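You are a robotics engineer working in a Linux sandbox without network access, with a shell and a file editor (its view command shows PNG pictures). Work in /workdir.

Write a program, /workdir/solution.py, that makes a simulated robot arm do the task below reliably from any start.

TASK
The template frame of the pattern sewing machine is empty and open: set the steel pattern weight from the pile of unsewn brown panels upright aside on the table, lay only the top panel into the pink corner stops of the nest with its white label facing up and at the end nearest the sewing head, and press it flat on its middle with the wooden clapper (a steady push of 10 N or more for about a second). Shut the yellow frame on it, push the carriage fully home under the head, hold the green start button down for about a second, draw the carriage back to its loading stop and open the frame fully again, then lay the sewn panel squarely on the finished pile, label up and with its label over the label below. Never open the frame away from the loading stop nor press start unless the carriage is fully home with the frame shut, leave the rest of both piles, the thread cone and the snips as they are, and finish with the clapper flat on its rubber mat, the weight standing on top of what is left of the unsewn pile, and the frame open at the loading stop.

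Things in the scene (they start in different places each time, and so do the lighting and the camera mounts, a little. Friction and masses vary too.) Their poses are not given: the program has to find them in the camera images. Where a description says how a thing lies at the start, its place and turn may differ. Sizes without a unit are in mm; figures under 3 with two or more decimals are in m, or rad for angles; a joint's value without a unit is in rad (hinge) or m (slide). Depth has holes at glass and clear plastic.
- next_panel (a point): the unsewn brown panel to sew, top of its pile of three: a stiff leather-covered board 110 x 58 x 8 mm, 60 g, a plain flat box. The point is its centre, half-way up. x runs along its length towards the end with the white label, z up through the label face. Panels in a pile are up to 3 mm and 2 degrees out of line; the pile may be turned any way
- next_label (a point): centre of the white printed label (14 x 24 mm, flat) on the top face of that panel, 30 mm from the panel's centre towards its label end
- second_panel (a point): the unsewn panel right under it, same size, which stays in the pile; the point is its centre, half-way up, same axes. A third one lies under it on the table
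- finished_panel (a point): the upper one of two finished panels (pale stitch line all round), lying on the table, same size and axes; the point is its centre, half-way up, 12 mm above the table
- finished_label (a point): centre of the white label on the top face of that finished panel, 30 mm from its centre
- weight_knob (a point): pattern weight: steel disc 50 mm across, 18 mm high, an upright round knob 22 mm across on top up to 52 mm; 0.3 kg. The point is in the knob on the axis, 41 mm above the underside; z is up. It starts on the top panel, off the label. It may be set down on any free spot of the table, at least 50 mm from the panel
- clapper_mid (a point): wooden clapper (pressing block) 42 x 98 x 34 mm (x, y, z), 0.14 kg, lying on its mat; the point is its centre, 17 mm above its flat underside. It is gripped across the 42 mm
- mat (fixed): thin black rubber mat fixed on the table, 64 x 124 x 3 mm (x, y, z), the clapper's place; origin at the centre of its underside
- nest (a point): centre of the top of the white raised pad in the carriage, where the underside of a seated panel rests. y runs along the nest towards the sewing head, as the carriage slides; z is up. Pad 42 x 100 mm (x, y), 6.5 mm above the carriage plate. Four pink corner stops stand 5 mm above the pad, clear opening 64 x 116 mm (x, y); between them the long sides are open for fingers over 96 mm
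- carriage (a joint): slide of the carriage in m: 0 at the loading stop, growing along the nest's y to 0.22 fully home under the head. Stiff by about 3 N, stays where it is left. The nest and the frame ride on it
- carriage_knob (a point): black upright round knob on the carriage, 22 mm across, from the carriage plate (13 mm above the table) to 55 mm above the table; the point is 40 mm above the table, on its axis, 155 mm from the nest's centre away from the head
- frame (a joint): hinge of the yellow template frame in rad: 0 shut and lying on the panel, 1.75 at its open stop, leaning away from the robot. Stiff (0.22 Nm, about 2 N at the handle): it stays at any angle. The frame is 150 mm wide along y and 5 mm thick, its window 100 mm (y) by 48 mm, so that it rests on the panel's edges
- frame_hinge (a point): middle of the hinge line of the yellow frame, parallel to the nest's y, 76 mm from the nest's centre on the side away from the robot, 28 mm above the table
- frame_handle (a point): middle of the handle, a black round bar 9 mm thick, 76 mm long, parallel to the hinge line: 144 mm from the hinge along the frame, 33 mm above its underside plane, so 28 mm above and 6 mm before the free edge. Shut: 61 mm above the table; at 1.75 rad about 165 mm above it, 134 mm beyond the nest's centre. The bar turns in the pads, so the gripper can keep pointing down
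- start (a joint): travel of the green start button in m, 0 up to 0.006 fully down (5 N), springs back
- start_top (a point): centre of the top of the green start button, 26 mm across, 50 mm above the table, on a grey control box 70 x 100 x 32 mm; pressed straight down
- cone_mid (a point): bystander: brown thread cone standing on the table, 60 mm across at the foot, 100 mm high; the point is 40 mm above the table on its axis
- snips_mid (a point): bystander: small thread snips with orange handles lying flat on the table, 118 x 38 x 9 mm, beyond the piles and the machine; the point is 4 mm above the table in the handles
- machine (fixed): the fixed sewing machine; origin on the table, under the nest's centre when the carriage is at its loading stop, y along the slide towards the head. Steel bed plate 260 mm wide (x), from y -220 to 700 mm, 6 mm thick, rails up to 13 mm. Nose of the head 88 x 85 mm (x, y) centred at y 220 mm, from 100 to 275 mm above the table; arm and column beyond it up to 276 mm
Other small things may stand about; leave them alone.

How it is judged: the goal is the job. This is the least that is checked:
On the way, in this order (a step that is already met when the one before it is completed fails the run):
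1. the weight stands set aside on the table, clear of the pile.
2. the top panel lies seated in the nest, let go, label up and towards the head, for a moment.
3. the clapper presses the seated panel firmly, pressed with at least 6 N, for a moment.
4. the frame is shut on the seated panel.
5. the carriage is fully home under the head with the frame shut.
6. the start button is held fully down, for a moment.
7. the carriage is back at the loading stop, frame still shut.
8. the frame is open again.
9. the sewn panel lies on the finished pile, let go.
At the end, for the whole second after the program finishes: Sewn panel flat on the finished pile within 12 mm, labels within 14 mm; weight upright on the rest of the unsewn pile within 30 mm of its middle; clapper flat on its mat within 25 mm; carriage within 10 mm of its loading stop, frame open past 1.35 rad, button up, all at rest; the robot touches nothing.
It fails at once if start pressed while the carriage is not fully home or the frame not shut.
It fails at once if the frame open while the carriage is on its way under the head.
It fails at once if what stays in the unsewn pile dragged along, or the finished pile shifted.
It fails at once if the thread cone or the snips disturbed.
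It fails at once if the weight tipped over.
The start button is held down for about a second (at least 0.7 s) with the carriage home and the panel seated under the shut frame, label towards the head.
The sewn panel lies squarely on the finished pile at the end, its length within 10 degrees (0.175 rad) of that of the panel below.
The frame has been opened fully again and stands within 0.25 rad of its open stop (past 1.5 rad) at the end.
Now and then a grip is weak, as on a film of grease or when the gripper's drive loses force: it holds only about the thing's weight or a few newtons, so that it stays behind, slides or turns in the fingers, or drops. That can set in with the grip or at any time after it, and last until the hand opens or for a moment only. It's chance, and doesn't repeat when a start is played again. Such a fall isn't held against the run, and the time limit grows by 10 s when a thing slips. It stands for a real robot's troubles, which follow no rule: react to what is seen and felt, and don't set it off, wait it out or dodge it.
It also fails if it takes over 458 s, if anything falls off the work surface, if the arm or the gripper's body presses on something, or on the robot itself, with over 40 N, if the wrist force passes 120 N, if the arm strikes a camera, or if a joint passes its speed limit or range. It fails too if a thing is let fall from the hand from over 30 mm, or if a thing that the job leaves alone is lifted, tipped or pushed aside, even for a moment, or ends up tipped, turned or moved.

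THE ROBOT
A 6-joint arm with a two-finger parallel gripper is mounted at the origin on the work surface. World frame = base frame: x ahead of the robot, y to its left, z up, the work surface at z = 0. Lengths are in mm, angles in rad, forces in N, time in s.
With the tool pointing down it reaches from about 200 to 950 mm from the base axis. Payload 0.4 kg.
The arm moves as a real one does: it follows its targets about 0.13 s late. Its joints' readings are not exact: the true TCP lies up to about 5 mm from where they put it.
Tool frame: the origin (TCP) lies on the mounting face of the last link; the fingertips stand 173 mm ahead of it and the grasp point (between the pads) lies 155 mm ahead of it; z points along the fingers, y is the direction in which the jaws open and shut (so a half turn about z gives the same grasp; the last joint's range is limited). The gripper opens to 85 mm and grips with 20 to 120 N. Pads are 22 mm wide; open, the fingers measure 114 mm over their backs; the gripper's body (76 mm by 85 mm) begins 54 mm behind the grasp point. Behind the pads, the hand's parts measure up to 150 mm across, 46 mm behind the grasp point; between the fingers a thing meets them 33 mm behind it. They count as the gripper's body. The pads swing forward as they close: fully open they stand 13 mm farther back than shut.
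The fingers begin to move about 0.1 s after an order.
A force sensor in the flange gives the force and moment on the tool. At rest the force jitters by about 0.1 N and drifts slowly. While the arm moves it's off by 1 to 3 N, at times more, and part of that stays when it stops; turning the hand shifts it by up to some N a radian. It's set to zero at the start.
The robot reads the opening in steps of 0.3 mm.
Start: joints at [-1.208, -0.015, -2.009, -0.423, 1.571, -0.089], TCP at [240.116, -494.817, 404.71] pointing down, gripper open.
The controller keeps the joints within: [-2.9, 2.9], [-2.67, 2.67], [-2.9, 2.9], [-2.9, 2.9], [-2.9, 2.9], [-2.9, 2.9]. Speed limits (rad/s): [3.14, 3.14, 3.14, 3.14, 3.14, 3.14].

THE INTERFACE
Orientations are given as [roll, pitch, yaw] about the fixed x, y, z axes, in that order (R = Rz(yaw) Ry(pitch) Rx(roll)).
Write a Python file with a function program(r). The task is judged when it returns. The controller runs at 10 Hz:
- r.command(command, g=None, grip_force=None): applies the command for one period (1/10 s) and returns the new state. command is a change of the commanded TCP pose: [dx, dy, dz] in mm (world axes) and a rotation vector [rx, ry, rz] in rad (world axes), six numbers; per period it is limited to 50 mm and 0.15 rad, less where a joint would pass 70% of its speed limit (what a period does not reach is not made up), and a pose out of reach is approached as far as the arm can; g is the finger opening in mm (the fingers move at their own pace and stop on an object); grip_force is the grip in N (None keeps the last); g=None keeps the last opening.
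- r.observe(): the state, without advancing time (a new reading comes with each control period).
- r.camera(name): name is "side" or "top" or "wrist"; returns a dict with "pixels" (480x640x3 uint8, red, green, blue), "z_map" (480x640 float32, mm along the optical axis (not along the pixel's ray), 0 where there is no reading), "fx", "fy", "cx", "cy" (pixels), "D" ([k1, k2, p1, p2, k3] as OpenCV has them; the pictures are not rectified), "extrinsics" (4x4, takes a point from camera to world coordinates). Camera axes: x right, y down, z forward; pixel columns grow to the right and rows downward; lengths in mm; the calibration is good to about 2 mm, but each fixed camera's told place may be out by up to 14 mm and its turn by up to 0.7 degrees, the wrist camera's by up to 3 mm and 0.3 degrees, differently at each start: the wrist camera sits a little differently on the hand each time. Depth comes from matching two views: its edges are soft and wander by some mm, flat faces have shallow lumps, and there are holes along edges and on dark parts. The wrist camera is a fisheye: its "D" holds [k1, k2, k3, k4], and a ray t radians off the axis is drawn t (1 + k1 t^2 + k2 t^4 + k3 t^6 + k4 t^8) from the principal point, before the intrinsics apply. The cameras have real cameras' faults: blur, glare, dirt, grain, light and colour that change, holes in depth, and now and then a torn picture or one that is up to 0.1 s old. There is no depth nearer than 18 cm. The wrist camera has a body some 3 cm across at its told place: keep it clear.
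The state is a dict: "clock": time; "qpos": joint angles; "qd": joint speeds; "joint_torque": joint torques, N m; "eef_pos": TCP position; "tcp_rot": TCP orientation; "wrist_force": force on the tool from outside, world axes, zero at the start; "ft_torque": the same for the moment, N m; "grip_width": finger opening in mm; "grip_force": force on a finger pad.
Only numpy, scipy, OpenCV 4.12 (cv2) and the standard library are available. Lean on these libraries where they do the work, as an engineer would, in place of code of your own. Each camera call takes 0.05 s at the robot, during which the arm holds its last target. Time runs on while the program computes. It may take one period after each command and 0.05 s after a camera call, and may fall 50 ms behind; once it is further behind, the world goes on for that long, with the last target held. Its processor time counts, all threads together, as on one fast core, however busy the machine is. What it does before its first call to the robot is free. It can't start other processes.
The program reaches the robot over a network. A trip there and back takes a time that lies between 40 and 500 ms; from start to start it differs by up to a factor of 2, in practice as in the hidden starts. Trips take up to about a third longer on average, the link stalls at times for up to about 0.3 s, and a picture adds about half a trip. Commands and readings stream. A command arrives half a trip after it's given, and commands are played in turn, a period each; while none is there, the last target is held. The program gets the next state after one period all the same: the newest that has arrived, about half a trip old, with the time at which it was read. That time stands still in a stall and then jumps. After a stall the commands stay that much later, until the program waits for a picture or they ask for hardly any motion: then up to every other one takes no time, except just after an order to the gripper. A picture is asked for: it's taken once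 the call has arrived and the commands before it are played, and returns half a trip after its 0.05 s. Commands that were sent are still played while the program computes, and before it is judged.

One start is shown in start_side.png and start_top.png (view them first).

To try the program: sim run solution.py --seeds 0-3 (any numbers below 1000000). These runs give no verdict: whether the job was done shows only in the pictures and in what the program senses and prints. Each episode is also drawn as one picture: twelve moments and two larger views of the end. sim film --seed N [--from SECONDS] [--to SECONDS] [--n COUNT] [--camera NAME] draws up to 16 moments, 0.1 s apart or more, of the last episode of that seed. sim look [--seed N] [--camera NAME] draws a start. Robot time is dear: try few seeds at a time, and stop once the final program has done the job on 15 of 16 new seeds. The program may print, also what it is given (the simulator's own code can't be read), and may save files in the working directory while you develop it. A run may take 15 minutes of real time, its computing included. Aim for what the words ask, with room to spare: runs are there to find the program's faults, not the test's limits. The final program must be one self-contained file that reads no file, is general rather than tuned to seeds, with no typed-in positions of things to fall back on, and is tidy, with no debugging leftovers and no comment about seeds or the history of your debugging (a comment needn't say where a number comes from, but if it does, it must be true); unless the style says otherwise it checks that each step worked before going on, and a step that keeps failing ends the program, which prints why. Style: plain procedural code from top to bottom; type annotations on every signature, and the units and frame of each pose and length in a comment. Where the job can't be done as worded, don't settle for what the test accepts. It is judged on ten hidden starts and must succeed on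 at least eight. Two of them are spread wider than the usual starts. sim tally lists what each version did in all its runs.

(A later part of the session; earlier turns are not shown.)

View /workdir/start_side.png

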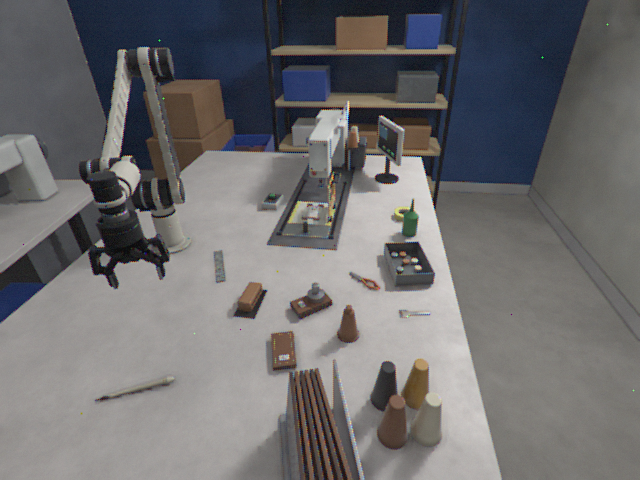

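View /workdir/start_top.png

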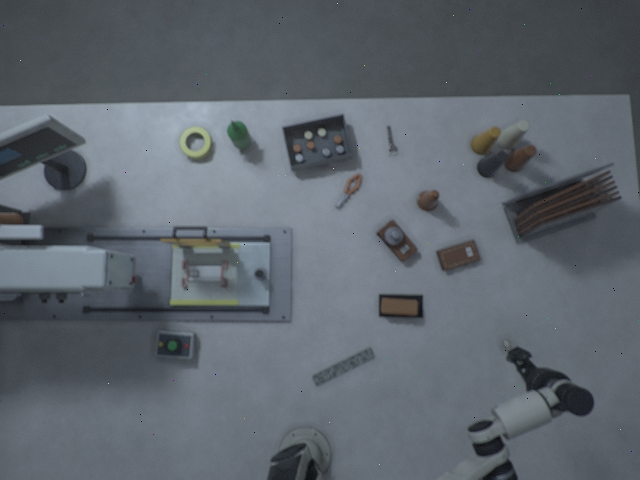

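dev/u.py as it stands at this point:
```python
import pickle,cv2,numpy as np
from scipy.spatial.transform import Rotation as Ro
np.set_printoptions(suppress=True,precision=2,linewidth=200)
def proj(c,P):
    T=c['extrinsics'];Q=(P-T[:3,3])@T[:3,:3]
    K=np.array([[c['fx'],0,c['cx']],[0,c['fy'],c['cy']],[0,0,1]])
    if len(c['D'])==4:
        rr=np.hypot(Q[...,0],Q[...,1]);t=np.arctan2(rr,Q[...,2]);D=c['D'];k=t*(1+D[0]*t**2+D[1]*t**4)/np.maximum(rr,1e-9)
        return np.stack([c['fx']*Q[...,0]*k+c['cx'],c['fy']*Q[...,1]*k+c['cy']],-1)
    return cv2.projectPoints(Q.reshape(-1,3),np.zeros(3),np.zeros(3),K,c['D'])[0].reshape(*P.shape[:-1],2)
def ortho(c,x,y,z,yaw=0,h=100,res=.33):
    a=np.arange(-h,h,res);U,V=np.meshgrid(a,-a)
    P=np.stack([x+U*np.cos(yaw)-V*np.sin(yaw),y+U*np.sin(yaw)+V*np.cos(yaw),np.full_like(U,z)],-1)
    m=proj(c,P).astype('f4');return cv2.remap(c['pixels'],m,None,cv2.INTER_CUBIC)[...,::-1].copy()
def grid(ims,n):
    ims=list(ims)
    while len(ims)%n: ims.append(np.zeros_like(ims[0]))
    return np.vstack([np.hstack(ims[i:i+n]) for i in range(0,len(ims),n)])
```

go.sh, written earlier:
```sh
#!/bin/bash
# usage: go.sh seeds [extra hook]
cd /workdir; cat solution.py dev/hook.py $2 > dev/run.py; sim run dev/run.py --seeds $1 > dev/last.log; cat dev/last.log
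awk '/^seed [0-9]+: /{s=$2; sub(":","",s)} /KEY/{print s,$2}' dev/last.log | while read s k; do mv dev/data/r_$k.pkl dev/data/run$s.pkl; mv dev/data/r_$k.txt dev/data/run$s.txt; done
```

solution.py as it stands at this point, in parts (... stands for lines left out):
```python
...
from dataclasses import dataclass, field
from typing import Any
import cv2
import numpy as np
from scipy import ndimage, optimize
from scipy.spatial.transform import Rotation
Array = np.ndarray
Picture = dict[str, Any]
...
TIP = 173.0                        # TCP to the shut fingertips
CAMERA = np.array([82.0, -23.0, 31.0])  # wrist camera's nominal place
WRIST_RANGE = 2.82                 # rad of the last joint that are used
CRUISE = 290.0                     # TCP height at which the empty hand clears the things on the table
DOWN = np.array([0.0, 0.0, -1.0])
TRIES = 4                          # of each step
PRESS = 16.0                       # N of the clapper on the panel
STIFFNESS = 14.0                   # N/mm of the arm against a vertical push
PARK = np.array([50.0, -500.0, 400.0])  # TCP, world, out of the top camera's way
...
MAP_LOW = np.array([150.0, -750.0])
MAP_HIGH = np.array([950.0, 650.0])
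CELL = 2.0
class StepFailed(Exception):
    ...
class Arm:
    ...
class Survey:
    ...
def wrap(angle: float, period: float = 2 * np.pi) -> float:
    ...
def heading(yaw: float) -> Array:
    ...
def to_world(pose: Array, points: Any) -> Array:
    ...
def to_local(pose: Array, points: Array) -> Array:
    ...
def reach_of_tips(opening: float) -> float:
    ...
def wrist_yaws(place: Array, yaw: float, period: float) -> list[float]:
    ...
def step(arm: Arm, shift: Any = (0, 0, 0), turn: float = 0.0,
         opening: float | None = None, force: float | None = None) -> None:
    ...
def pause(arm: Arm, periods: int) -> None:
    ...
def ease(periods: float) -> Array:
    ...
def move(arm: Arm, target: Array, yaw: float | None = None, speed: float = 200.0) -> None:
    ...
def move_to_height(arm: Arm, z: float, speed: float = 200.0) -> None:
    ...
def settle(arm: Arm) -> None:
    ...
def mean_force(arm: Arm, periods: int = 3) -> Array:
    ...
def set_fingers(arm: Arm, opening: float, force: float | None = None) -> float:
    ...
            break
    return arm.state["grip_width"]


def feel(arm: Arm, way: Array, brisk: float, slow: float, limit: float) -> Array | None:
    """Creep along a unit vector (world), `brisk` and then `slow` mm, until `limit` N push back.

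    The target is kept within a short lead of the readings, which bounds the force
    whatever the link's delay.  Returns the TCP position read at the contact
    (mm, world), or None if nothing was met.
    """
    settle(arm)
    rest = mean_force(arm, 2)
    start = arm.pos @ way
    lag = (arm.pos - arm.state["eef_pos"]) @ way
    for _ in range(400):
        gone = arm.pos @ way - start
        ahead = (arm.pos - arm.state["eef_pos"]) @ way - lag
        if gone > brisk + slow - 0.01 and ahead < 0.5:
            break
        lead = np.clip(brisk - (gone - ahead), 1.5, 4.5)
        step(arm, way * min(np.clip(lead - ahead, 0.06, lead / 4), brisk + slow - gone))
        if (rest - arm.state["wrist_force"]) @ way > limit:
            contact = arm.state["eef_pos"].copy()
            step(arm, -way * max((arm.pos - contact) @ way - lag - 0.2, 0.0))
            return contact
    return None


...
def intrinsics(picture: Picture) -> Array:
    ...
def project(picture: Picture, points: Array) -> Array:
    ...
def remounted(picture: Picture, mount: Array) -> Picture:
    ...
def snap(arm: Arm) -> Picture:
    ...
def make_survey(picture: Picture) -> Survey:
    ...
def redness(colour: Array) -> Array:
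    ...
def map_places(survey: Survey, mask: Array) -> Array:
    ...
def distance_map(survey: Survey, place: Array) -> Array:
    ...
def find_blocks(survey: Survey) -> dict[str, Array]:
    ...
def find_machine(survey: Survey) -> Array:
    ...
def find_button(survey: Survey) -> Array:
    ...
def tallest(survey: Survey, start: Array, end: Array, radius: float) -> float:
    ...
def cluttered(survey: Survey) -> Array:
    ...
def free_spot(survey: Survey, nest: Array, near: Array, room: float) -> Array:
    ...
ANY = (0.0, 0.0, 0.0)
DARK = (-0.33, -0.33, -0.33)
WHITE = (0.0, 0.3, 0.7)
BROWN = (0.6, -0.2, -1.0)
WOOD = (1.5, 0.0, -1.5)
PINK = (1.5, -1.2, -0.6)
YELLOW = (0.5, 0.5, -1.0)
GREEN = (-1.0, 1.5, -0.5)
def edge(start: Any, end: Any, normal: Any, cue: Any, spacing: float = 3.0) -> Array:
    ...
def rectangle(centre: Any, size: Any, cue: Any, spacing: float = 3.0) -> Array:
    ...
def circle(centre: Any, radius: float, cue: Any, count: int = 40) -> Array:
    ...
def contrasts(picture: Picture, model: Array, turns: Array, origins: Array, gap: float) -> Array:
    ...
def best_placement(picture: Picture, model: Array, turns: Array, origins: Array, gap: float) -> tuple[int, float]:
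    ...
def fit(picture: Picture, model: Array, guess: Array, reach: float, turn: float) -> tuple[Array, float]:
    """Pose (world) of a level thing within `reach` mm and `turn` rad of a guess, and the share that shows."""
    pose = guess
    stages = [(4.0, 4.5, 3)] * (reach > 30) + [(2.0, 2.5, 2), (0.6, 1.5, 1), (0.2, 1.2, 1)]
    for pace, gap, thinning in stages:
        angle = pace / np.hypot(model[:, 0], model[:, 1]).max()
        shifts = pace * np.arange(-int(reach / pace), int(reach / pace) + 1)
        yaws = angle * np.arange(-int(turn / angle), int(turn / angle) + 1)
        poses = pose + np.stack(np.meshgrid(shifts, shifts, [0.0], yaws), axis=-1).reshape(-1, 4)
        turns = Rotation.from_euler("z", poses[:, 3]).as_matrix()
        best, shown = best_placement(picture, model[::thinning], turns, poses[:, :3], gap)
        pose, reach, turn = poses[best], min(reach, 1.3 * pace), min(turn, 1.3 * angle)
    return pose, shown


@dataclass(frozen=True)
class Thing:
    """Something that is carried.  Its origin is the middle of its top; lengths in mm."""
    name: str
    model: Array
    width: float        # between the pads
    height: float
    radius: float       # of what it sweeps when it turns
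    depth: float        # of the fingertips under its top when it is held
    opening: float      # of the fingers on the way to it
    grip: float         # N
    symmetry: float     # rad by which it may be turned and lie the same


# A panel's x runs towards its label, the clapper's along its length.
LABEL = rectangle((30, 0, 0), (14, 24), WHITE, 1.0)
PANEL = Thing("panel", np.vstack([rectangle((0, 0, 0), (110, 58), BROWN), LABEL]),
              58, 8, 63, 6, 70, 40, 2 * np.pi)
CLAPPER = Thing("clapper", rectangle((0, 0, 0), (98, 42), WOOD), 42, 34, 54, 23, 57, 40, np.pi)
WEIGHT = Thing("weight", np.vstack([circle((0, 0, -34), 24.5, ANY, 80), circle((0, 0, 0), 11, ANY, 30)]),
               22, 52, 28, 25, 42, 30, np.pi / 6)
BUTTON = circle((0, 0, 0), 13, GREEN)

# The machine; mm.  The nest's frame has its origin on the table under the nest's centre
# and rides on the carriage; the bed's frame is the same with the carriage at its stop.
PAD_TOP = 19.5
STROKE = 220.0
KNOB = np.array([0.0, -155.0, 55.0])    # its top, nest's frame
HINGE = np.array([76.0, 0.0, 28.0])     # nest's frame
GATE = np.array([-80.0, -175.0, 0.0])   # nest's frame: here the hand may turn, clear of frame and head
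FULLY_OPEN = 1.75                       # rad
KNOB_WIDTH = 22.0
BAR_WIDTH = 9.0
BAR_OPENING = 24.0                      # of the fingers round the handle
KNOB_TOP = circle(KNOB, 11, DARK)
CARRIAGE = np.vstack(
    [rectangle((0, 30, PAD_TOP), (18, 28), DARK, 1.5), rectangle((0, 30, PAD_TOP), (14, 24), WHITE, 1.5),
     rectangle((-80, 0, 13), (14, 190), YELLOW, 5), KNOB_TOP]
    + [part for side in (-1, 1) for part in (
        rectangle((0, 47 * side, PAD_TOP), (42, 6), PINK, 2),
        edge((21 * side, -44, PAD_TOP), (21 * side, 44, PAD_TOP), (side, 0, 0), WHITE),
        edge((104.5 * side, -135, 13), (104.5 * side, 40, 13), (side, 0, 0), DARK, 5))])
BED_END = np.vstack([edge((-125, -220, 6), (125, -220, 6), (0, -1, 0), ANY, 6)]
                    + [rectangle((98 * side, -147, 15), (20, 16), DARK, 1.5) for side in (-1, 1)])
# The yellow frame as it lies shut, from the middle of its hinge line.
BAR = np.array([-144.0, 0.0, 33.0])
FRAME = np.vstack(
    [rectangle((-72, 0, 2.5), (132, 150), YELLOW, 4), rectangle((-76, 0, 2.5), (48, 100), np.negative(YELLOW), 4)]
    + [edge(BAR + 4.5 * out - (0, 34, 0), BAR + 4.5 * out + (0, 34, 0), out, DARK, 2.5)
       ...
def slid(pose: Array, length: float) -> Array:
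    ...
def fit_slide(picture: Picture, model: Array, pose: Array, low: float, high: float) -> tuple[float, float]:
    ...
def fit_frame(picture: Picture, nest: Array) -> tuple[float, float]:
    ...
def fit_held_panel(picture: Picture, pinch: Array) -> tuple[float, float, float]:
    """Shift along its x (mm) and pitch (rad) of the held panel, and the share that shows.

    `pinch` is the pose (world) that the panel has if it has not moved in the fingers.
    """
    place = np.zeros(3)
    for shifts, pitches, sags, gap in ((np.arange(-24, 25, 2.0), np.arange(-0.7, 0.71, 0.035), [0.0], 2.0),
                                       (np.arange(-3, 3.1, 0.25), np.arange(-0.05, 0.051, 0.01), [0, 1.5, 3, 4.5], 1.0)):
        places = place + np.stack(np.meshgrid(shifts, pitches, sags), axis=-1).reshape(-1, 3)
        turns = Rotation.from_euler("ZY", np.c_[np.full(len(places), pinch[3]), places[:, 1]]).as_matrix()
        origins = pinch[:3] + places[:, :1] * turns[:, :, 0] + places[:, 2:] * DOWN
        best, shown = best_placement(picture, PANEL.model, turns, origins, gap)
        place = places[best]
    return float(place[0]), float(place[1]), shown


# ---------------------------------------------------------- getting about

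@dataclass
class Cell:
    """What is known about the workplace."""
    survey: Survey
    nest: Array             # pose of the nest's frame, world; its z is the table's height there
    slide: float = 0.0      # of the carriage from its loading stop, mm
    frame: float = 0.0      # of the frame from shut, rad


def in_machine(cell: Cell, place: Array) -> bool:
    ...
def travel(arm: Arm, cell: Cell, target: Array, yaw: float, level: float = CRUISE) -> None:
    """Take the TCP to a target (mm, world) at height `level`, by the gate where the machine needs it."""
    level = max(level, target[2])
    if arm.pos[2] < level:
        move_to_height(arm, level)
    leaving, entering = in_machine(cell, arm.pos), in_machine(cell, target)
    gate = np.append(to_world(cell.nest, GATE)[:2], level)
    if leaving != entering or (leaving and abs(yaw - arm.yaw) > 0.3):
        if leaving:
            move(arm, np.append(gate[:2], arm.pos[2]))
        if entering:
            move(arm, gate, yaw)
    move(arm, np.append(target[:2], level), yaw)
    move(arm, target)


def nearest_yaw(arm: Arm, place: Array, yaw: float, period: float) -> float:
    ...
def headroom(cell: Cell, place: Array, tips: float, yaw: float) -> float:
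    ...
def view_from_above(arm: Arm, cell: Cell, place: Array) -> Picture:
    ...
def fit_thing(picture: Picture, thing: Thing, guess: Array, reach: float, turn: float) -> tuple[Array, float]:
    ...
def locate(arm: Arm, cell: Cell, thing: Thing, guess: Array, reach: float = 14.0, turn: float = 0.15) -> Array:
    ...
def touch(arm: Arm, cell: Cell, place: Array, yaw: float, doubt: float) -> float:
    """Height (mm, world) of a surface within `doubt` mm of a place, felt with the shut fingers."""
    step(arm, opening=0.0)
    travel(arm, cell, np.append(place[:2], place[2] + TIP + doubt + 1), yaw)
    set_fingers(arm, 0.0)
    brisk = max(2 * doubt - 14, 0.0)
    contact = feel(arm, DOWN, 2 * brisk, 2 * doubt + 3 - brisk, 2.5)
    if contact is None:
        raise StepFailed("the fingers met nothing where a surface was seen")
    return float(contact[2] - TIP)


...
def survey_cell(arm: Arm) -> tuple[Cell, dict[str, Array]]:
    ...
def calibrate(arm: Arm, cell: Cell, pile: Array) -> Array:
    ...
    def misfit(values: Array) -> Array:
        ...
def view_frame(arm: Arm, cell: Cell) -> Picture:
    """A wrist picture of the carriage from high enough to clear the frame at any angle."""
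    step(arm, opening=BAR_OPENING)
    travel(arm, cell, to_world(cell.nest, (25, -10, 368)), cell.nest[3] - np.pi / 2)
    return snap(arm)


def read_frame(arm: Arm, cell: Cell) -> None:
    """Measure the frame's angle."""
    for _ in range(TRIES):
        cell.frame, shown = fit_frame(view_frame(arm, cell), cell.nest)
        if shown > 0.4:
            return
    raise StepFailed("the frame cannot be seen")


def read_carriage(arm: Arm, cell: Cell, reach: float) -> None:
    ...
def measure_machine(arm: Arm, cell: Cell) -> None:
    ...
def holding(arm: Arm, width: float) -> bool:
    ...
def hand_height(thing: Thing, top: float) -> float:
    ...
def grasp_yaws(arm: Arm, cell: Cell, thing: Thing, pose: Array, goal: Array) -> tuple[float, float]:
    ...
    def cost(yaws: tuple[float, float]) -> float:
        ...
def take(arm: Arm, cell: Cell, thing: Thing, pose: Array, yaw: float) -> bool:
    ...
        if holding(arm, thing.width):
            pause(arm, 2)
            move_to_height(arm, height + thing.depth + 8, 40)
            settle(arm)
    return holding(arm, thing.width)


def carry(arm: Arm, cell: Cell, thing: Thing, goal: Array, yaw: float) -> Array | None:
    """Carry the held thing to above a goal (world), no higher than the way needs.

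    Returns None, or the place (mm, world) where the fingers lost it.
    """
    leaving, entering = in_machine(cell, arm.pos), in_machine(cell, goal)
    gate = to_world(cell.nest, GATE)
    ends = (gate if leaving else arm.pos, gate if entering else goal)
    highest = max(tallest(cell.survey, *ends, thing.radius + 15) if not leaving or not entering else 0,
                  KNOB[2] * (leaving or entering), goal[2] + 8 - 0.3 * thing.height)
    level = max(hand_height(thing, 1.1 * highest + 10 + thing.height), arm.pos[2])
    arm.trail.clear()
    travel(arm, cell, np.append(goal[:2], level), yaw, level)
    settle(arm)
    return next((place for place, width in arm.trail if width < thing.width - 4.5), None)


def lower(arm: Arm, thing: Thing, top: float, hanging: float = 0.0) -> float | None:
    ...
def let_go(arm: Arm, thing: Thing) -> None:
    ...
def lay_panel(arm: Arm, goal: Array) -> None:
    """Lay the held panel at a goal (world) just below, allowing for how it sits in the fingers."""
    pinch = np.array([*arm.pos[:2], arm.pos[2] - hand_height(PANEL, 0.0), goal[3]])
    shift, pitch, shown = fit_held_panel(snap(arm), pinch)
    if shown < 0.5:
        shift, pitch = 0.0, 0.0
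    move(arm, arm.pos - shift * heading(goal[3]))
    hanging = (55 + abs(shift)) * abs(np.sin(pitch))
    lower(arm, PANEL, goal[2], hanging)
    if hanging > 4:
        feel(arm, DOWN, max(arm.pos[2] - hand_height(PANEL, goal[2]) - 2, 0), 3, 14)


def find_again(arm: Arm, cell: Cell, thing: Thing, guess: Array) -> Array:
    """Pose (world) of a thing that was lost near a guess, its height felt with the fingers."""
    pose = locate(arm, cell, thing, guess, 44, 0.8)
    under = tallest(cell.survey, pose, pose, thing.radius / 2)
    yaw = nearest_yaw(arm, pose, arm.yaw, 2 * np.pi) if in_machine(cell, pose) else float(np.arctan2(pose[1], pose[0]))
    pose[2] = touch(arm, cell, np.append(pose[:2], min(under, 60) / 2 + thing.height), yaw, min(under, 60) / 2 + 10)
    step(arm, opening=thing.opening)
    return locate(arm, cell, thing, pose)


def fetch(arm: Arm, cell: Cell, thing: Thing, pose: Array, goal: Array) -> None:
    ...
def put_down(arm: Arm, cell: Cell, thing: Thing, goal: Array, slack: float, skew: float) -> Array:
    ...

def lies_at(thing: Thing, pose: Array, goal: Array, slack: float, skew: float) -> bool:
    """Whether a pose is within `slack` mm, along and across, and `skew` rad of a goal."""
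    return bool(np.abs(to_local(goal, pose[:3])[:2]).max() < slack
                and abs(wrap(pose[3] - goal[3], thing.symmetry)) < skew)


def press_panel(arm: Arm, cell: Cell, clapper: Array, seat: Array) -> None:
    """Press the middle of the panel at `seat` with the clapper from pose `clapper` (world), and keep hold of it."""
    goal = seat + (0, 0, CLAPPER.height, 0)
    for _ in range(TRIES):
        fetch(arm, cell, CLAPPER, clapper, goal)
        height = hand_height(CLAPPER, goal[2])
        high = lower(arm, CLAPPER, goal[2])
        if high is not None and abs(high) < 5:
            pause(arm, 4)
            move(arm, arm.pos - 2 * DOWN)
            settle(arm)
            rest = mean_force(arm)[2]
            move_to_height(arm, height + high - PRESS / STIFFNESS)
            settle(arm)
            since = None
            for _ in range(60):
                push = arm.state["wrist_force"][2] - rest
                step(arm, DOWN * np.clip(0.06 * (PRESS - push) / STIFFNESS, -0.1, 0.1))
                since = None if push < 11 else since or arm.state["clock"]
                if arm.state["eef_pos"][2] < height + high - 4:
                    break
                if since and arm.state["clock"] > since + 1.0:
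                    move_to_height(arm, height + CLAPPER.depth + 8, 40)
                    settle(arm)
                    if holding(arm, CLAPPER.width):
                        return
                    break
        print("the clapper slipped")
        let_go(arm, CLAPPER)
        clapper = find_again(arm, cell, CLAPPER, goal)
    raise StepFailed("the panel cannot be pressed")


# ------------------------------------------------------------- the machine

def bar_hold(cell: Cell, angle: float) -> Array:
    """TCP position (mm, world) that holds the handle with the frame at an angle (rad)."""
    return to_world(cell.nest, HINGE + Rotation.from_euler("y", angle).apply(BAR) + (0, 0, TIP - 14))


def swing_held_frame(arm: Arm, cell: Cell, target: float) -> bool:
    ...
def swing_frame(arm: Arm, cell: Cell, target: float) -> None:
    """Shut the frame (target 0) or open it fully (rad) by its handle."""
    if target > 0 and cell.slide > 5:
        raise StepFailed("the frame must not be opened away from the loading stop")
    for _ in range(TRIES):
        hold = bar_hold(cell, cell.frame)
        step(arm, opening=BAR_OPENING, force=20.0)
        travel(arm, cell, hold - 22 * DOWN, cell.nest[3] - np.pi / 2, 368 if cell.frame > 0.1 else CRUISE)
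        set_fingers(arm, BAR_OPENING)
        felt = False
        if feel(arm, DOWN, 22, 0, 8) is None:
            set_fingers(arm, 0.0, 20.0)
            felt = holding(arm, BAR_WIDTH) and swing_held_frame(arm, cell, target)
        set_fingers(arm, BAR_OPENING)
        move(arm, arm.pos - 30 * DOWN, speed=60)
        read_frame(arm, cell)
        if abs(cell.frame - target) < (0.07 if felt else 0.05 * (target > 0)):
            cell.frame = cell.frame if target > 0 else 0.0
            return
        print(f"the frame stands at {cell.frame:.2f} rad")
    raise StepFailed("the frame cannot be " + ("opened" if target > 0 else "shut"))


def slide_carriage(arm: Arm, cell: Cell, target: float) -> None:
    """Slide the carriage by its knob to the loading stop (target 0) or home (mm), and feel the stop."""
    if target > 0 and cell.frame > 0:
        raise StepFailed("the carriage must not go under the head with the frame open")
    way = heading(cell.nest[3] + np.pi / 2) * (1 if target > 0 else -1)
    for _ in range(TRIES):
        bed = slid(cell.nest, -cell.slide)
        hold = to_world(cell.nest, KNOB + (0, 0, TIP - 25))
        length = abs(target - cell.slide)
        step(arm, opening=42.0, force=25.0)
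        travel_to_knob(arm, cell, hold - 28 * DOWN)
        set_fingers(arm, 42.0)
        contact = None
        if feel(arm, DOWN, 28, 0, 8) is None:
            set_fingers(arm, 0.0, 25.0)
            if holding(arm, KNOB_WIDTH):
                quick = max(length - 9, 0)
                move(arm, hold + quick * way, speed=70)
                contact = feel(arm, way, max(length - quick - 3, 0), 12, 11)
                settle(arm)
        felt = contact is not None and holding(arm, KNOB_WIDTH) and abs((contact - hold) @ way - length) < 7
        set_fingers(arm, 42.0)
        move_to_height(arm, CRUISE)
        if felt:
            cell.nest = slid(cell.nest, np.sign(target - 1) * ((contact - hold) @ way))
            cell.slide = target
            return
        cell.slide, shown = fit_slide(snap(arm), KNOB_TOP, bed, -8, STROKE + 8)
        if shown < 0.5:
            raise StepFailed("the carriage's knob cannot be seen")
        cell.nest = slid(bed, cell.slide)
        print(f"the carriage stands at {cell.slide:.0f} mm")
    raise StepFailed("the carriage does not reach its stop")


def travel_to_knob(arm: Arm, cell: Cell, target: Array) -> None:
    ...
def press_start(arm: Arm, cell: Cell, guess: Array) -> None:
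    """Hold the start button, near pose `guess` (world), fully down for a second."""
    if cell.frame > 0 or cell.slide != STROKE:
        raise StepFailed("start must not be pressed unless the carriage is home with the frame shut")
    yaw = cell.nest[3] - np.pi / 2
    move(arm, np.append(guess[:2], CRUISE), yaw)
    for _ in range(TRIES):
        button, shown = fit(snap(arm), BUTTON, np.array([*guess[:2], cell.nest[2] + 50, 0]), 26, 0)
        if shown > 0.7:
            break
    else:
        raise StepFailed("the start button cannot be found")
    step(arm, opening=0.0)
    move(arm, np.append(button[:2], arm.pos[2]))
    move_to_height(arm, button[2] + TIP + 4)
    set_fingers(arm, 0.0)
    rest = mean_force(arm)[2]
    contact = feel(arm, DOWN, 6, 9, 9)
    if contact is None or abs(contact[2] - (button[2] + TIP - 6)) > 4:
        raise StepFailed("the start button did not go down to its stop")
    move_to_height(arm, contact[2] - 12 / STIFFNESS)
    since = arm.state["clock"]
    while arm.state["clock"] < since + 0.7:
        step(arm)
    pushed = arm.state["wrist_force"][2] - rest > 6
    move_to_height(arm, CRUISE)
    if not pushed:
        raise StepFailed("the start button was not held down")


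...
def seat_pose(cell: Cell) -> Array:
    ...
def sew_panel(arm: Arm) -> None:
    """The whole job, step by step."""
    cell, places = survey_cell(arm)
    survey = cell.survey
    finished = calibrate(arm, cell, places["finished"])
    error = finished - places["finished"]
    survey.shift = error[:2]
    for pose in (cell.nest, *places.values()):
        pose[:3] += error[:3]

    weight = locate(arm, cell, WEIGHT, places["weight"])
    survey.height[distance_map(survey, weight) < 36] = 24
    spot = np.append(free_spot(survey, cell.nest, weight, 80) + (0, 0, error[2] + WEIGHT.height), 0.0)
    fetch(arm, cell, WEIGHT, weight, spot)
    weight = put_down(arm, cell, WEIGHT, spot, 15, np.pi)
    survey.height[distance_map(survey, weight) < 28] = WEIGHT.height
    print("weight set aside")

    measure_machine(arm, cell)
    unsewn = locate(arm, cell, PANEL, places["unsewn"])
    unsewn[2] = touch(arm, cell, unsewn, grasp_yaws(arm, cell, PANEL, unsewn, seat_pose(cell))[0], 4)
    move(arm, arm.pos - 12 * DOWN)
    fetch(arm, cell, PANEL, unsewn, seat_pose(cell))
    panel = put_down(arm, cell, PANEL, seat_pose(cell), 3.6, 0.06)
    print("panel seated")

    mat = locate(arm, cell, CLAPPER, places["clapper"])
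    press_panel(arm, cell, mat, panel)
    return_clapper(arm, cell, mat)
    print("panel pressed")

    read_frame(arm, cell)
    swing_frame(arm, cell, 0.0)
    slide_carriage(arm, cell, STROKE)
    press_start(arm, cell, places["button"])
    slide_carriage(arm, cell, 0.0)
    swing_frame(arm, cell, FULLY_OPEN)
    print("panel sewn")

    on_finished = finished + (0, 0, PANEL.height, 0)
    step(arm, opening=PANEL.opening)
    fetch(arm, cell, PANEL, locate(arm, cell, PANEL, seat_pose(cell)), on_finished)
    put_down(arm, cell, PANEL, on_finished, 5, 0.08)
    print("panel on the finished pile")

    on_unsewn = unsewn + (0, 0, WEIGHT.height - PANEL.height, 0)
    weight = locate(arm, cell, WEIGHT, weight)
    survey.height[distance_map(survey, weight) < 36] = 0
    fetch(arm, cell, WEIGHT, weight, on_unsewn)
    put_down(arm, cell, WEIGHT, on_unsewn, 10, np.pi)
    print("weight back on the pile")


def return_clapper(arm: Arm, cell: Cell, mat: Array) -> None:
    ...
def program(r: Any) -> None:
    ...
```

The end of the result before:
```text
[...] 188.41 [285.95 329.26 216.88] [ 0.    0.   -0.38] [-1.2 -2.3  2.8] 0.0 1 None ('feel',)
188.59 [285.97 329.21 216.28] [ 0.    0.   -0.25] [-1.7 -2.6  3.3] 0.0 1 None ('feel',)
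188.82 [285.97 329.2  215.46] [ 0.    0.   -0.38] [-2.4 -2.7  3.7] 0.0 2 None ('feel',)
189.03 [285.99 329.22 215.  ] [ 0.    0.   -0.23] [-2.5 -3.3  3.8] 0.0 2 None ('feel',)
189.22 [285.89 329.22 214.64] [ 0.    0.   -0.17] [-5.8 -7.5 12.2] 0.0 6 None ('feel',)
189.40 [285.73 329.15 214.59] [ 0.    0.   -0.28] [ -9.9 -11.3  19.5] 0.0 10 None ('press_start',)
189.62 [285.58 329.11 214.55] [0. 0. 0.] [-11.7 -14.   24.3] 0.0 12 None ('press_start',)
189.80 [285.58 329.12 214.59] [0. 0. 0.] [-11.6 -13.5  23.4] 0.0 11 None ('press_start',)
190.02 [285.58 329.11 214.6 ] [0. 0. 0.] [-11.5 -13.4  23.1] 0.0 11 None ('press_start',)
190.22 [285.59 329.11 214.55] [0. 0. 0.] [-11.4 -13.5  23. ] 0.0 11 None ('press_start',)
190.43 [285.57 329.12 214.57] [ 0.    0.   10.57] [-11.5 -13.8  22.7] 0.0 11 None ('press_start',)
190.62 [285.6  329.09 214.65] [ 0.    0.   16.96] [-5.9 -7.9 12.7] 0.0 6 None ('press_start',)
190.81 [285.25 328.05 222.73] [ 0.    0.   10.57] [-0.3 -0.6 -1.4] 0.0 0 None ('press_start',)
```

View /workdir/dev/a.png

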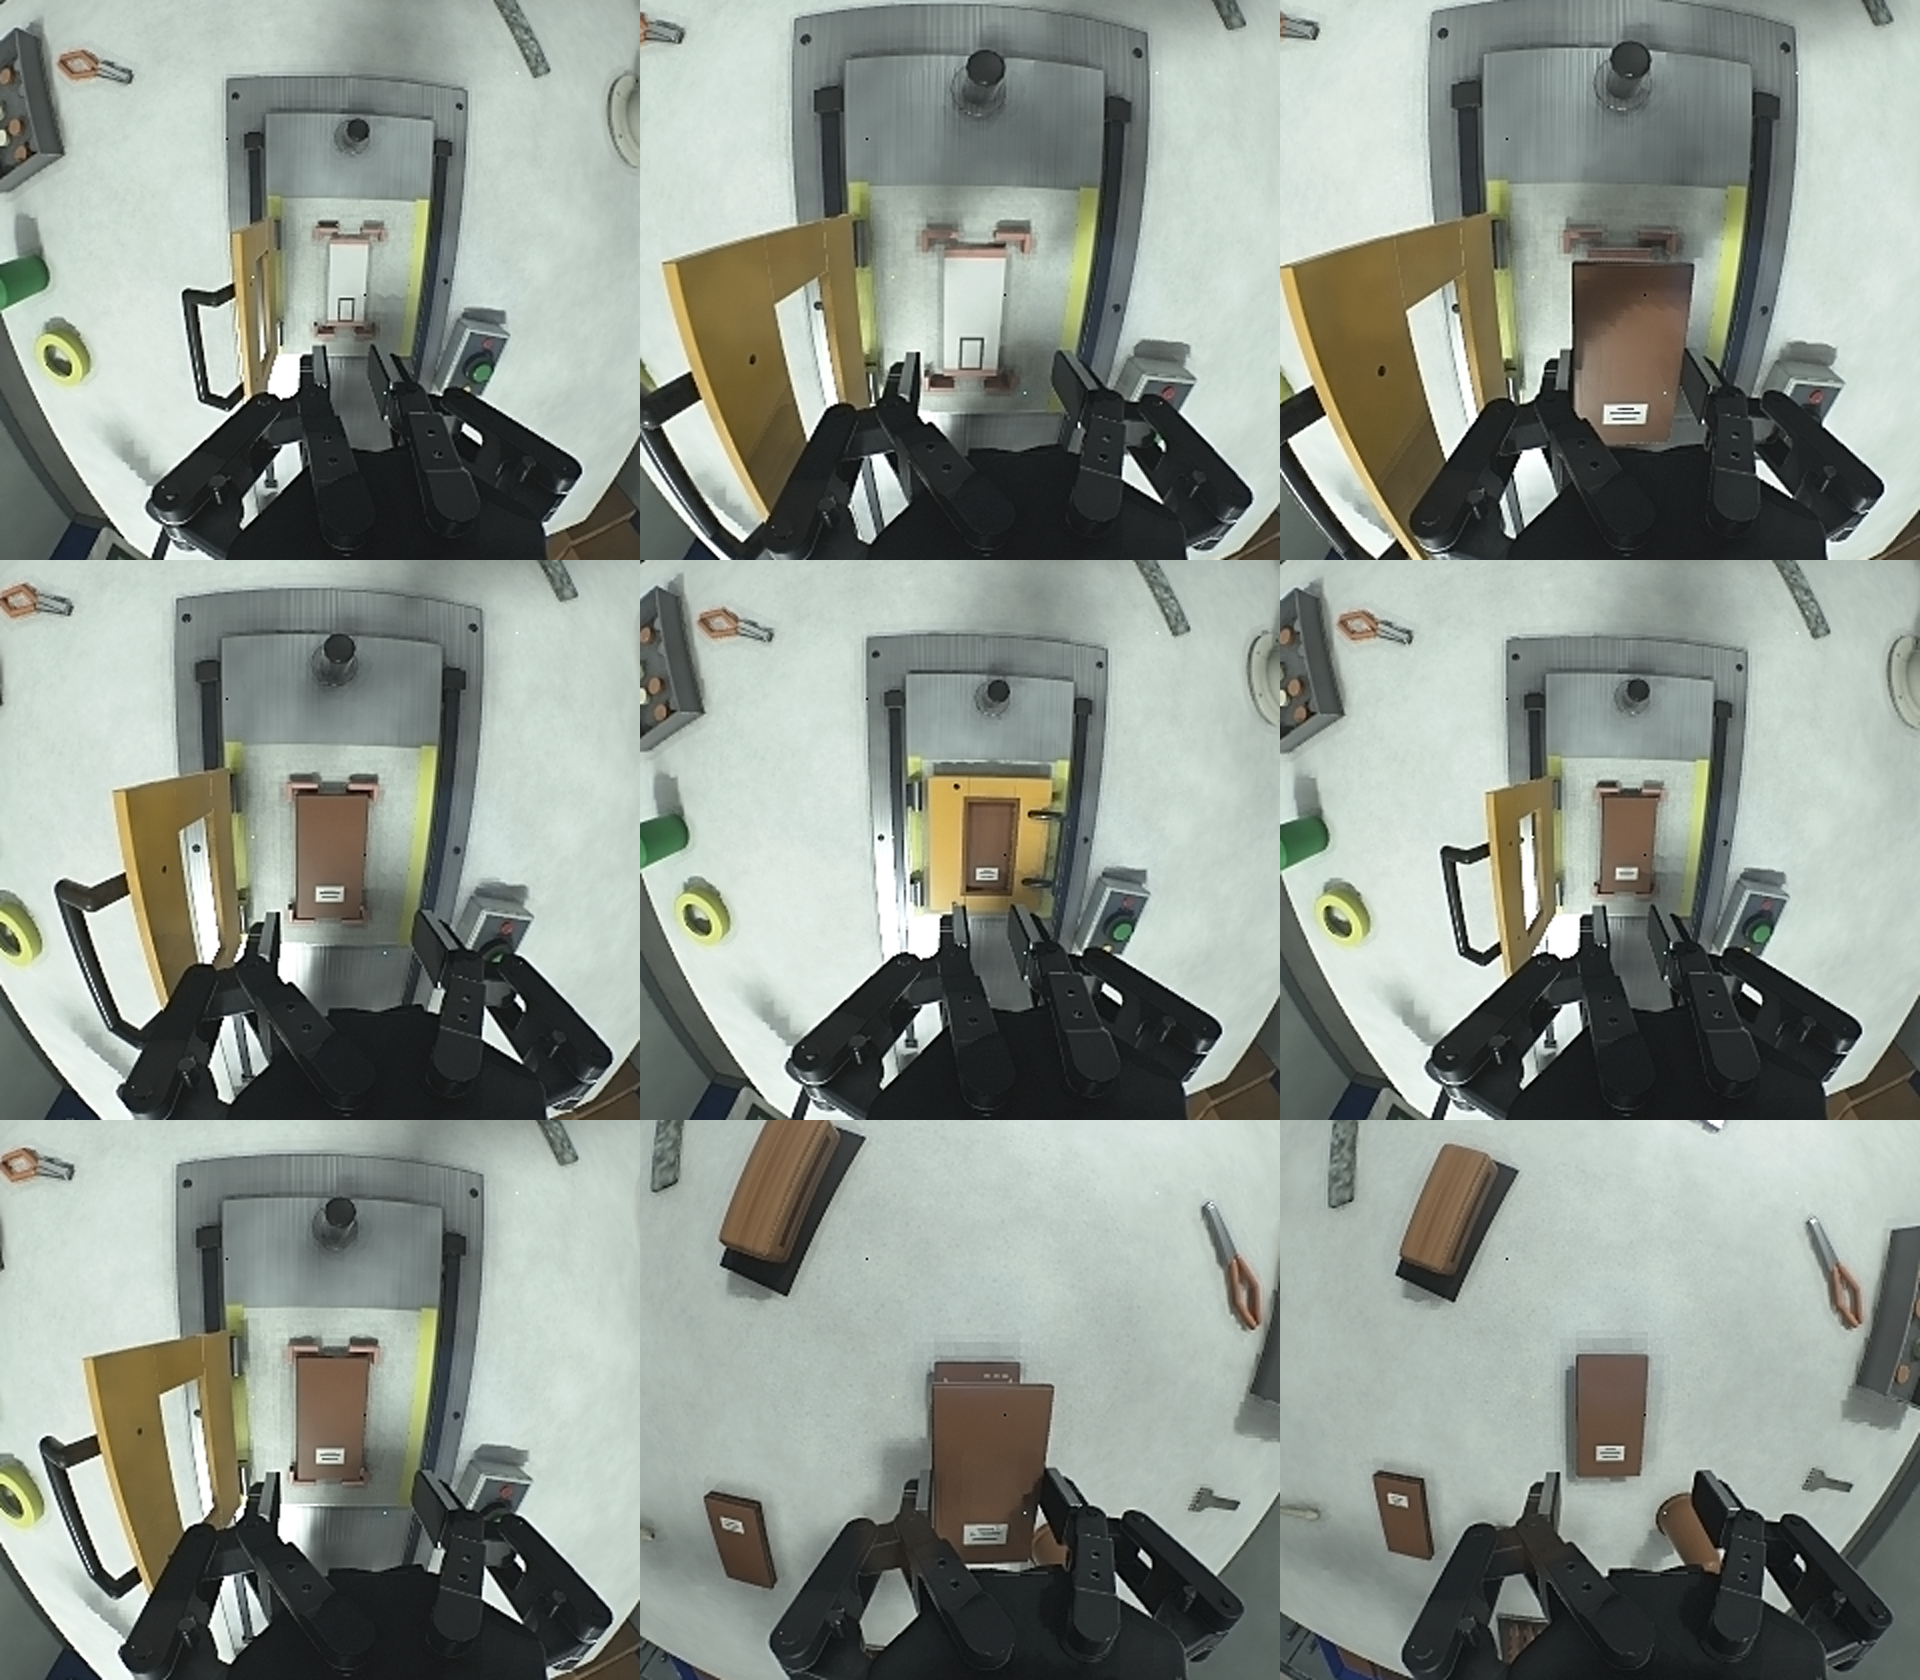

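```bash
cd /workdir; python3 - <<'E'
s=open('solution.py').read()
def rep(a,b):
    global s
    assert s.count(a)==1,(s.count(a),a)
    s=s.replace(a,b)
def body(start,end,new):
    global s
    a=s.index(start);b=s.index(end,a);s=s[:a]+new+s[b:]
rep("(98 * side, -147, 15)","(98 * side, -150, 15)")
rep("GATE = np.array([-80.0, -175.0, 0.0])","GATE = np.array([-95.0, -175.0, 0.0])")
rep("58, 8, 63, 6, 70,","58, 8, 63, 5.6, 70,")
rep("if shown > 0.4:\n            return\n    raise StepFailed(\"the frame","if shown > 0.3:\n            return\n    raise StepFailed(\"the frame")
rep('''        lead = np.clip(brisk - (gone - ahead), 1.5, 4.5)
''','''        lead = np.clip(brisk - (gone - ahead), 1.5, 4.5) * (2 - abs(way[2]))
''')
rep('''    The target is kept within a short lead of the readings, which bounds the force
    whatever the link's delay.  Returns the TCP position read at the contact
    (mm, world), or None if nothing was met.''','''    The target is kept within a short lead of the readings (longer sideways, where
    the arm is softer), which bounds the force whatever the link's delay.  Returns
    the TCP position read at the contact (mm, world), or None if nothing was met.''')
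rep("np.clip(lead - ahead, 0.06, lead / 4)","np.clip(lead - ahead, 0.08, lead / 4)")
body("    place = np.zeros(3)\n","\n\n# ---------------------------------------------------------- getting",'''    place = np.zeros(2)
    for shifts, pitches, gap in ((np.arange(-24, 25, 1.0), np.arange(-0.7, 0.71, 0.025), 2.0),
                                 (np.arange(-2, 2.1, 0.25), np.arange(-0.03, 0.031, 0.01), 1.0)):
        places = place + np.stack(np.meshgrid(shifts, pitches), axis=-1).reshape(-1, 2)
        turns = Rotation.from_euler("ZY", np.c_[np.full(len(places), pinch[3]), places[:, 1]]).as_matrix()
        best, shown = best_placement(picture, PANEL.model, turns, pinch[:3] + places[:, :1] * turns[:, :, 0], gap)
        place = places[best]
    return float(place[0]), float(place[1]), shown
''')
rep('''    if shown < 0.5:
        shift, pitch = 0.0, 0.0
    move(arm, arm.pos - shift * heading(goal[3]))
''','''    if shown < 0.5:
        shift, pitch = 0.0, 0.0
    if abs(shift) > 1.5:
        move(arm, arm.pos - shift * heading(goal[3]))
''')
body("    highest = max(tallest(cell.survey, *ends","    arm.trail.clear()",'''    highest = 0.0 if leaving and entering else 1.1 * tallest(cell.survey, *ends, thing.radius + 15)
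    # The underside stays clear even if the thing slides down to the fingertips.
    underside = max(max(highest, goal[2] - thing.height) + thing.depth + 6, (KNOB[2] + 8) * (leaving or entering))
    level = max(hand_height(thing, underside + thing.height), arm.pos[2])
''')
body("def press_panel(","# ------------------------------------------------------------- the machine",'''def push_steadily(arm: Arm, unloaded: float) -> bool:
    """Push down with the held clapper for a second; False if it gives in the fingers.

    `unloaded` is the vertical wrist force (N) with the clapper hanging free.
    """
    floor = arm.state["eef_pos"][2] - 4
    move(arm, arm.pos + DOWN * PRESS / STIFFNESS)
    pause(arm, 5)
    since = arm.state["clock"]
    for _ in range(80):
        push = arm.state["wrist_force"][2] - unloaded
        if push < 0.75 * PRESS:
            since = arm.state["clock"]
        if arm.state["clock"] > since + 1.0:
            return True
        if arm.state["eef_pos"][2] < floor:
            break
        step(arm, DOWN * np.clip(0.15 * (PRESS - push) / STIFFNESS, -0.15, 0.15))
    return False


def press_panel(arm: Arm, cell: Cell, clapper: Array, seat: Array) -> None:
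    """Press the middle of the panel at `seat` with the clapper from pose `clapper` (world), and keep hold of it."""
    goal = seat + (0, 0, CLAPPER.height, 0)
    for _ in range(TRIES):
        fetch(arm, cell, CLAPPER, clapper, goal)
        unloaded = mean_force(arm)[2]
        high = lower(arm, CLAPPER, goal[2])
        if high is not None and abs(high) < 5 and push_steadily(arm, unloaded) and lift(arm, CLAPPER):
            return
        print("the clapper slipped")
        let_go(arm, CLAPPER)
        clapper = find_again(arm, cell, CLAPPER, goal)
    raise StepFailed("the panel cannot be pressed")


''')
body("def take(","def carry(",'''def lift(arm: Arm, thing: Thing) -> bool:
    """Lift the gripped thing until the fingers would have left it behind; True if it came along."""
    move(arm, arm.pos - (thing.depth + 8) * DOWN, speed=40)
    settle(arm)
    return holding(arm, thing.width)


def grip(arm: Arm, target: Array, depth: float, opening: float, width: float, force: float) -> bool:
    """Lower the fingers from just above a thing to a target (TCP, mm, world) and shut them; True if they hold it.

    The fingertips end `depth` mm under its top, and are `opening` mm apart on the way.
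    """
    set_fingers(arm, opening)
    if feel(arm, DOWN, min(depth, 8) + arm.pos[2] - target[2] - depth, 0, 6) is not None:
        return False
    move(arm, target, speed=40)
    pause(arm, 1)
    set_fingers(arm, 0.0, force)
    pause(arm, 1)
    return holding(arm, width)


def take(arm: Arm, cell: Cell, thing: Thing, pose: Array, yaw: float) -> bool:
    """Grip a thing at a pose (world) and lift it a little; True if it is then in the hand."""
    step(arm, opening=thing.opening, force=thing.grip)
    hold = np.append(pose[:2], hand_height(thing, pose[2]))
    travel(arm, cell, hold - (thing.depth + 3) * DOWN, yaw)
    return grip(arm, hold, thing.depth, thing.opening, thing.width, thing.grip) and lift(arm, thing)


''')
rep('''        travel(arm, cell, hold - 22 * DOWN, cell.nest[3] - np.pi / 2, 368 if cell.frame > 0.1 else CRUISE)
        set_fingers(arm, BAR_OPENING)
        felt = False
        if feel(arm, DOWN, 22, 0, 8) is None:
            set_fingers(arm, 0.0, 20.0)
            felt = holding(arm, BAR_WIDTH) and swing_held_frame(arm, cell, target)
''','''        travel(arm, cell, hold - 22 * DOWN, cell.nest[3] - np.pi / 2, OVER_FRAME if cell.frame > 0.1 else CRUISE)
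        felt = grip(arm, hold, 17, BAR_OPENING, BAR_WIDTH, 20.0) and swing_held_frame(arm, cell, target)
''')
rep("(25, -10, 368)","(25, -10, OVER_FRAME)")
rep("DOWN = np","OVER_FRAME = 368.0                 # TCP height at which it clears the frame at any angle\nDOWN = np")
rep('''        set_fingers(arm, 42.0)
        contact = None
        if feel(arm, DOWN, 28, 0, 8) is None:
            set_fingers(arm, 0.0, 25.0)
            if holding(arm, KNOB_WIDTH):
                quick = max(length - 9, 0)
                move(arm, hold + quick * way, speed=70)
                contact = feel(arm, way, max(length - quick - 3, 0), 12, 11)
                settle(arm)
''','''        contact = None
        if grip(arm, hold, 25, 42.0, KNOB_WIDTH, 25.0):
            quick = max(length - 9, 0)
            move(arm, hold + quick * way, speed=70)
            contact = feel(arm, way, max(length - quick - 3, 0), 14, 8)
''')
rep("np.sign(target - 1) * ((contact - hold) @ way))","np.sign(target - 1) * ((contact - hold) @ way - 1))")
rep('''    move(arm, np.append(guess[:2], CRUISE), yaw)
''','''    aside = to_world(cell.nest, (to_local(cell.nest, guess[:3])[0], KNOB[1], CRUISE))
    move(arm, aside, yaw)
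    move(arm, np.append(guess[:2], CRUISE))
''')
rep("since + 0.7","since + 0.55")
rep('''        raise StepFailed("the start button was not held down")
''','''        raise StepFailed("the start button was not held down")
    move(arm, aside)
''')
rep('''    frame: float = 0.0      # of the frame from shut, rad
''','''    frame: float = 0.0      # of the frame from shut, rad
    piles: list[Array] = field(default_factory=list)    # poses (world) of the top panels that must stay
''')
rep('''    step(arm, opening=thing.opening)
    return locate(arm, cell, thing, pose)
''','''    if thing is PANEL and any(lies_at(PANEL, pose, pile, 9, 0.15) and pose[2] < pile[2] + 4 for pile in cell.piles):
        raise StepFailed("the lost panel cannot be told from the piles")
    step(arm, opening=thing.opening)
    return locate(arm, cell, thing, pose)
''')
rep('''    move(arm, arm.pos - 12 * DOWN)
''','''    cell.piles = [finished, unsewn - (0, 0, PANEL.height, 0)]
''')
rep('''        raise StepFailed("the fingers met nothing where a surface was seen")
''','''        raise StepFailed("the fingers met nothing where a surface was seen")
    move(arm, arm.pos - 12 * DOWN)
''')
rep('''    level = max(level, target[2])
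''','''    if np.linalg.norm(target[:2] - arm.pos[:2]) < 3 and abs(yaw - arm.yaw) < 0.05:
        level = arm.pos[2]
    level = max(level, target[2])
''')
open('solution.py','w').write(s)
E
cat > dev/t1.py <<'E'
from u import *
exec(open('solution.py').read())
L,P,E=pickle.load(open('dev/data/run2.pkl','rb'));mt=np.array([-1.489,-2.471,-1.97,.001,0,-.004])
print(fit_held_panel(remounted(P[14],mt),np.array([448.66,217.41,78.5,1.487])),fit_held_panel(remounted(P[23],mt),np.array([575.82,-286.2,78.5,5.102])))
for i in(12,15,21,22):
    p=remounted(P[i],mt);n,s=fit(p,CARRIAGE,np.array([448.66,215,-2.26,-.083]),8,.03);print(n,n[3],s,fit_slide(p,BED_END,n,-70,8),fit_slide(p,BED_END[:41],n,-20,8))
E
python3 dev/t1.py; time dev/go.sh 0,11,9,3
```

```text
(-0.5, -0.029999999999999333, 0.7849462365591398) (2.0, 0.0550000000000007, 0.7634408602150538)
[448.66 217.4   -2.26  -0.08] -0.083 0.8590308370044053 (-5.0, 0.8195488721804511) (-6.0, 1.0)
[448.66 217.4   -2.26  -0.09] -0.08539661155616883 0.4933920704845815 (-5.5, 0.8270676691729323) (-6.0, 0.9512195121951219)
[447.26 215.    -2.26  -0.08] -0.08060338844383116 0.4779735682819383 (-3.5, 0.9022556390977443) (-4.5, 1.0)
[448.46 215.2   -2.26  -0.09] -0.08899152889042208 0.4779735682819383 (-3.5, 0.8270676691729323) (-4.0, 1.0)
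seed 0: ran (61.88 s, 1.12 s of it while the program computed)
  peaks (forces smoothed over 0.04 s; joint_speed as a share of its limit): {'wrist_N': 17.74, 'joint_speed': 0.42}
  printed:
    Given up: the weight cannot be found.
    KEY 56856
seed 11: ran (274.66 s, 1.13 s of it while the program computed)
  peaks (forces smoothed over 0.04 s; joint_speed as a share of its limit): {'wrist_N': 30.64, 'joint_speed': 0.64}
  printed:
    weight set aside
    panel seated
    panel pressed
    panel sewn
    panel on the finished pile
    weight back on the pile
    KEY 36209
seed 9: ran (318.46 s, 1.75 s of it while the program computed)
  peaks (forces smoothed over 0.04 s; joint_speed as a share of its limit): {'wrist_N': 27.64, 'joint_speed': 0.47}
  printed:
    weight set aside
    panel seated
    panel pressed
    panel sewn
    panel on the finished pile
    the weight stayed behind
    weight back on the pile
    KEY 49041
seed 3: ran (296.16 s, 1.75 s of it while the program computed)
  peaks (forces smoothed over 0.04 s; joint_speed as a share of its limit): {'wrist_N': 30.82, 'joint_speed': 0.57}
  printed:
    weight set aside
    panel seated
    panel pressed
    panel sewn
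    panel on the finished pile
    the weight stayed behind
    the weight stayed behind
    the weight stayed behind
    the weight stayed behind
    Given up: the weight keeps slipping.
    KEY 59998
seed 0 drawn, picture: /workdir/pics/film_27_0.png
seed 3 drawn, picture: /workdir/pics/film_27_3.png
seed 9 drawn, picture: /workdir/pics/film_27_9.png
seed 11 drawn, picture: /workdir/pics/film_27_11.png
4 run

real	7m43.019s
user	0m0.069s
sys	0m0.025s
```

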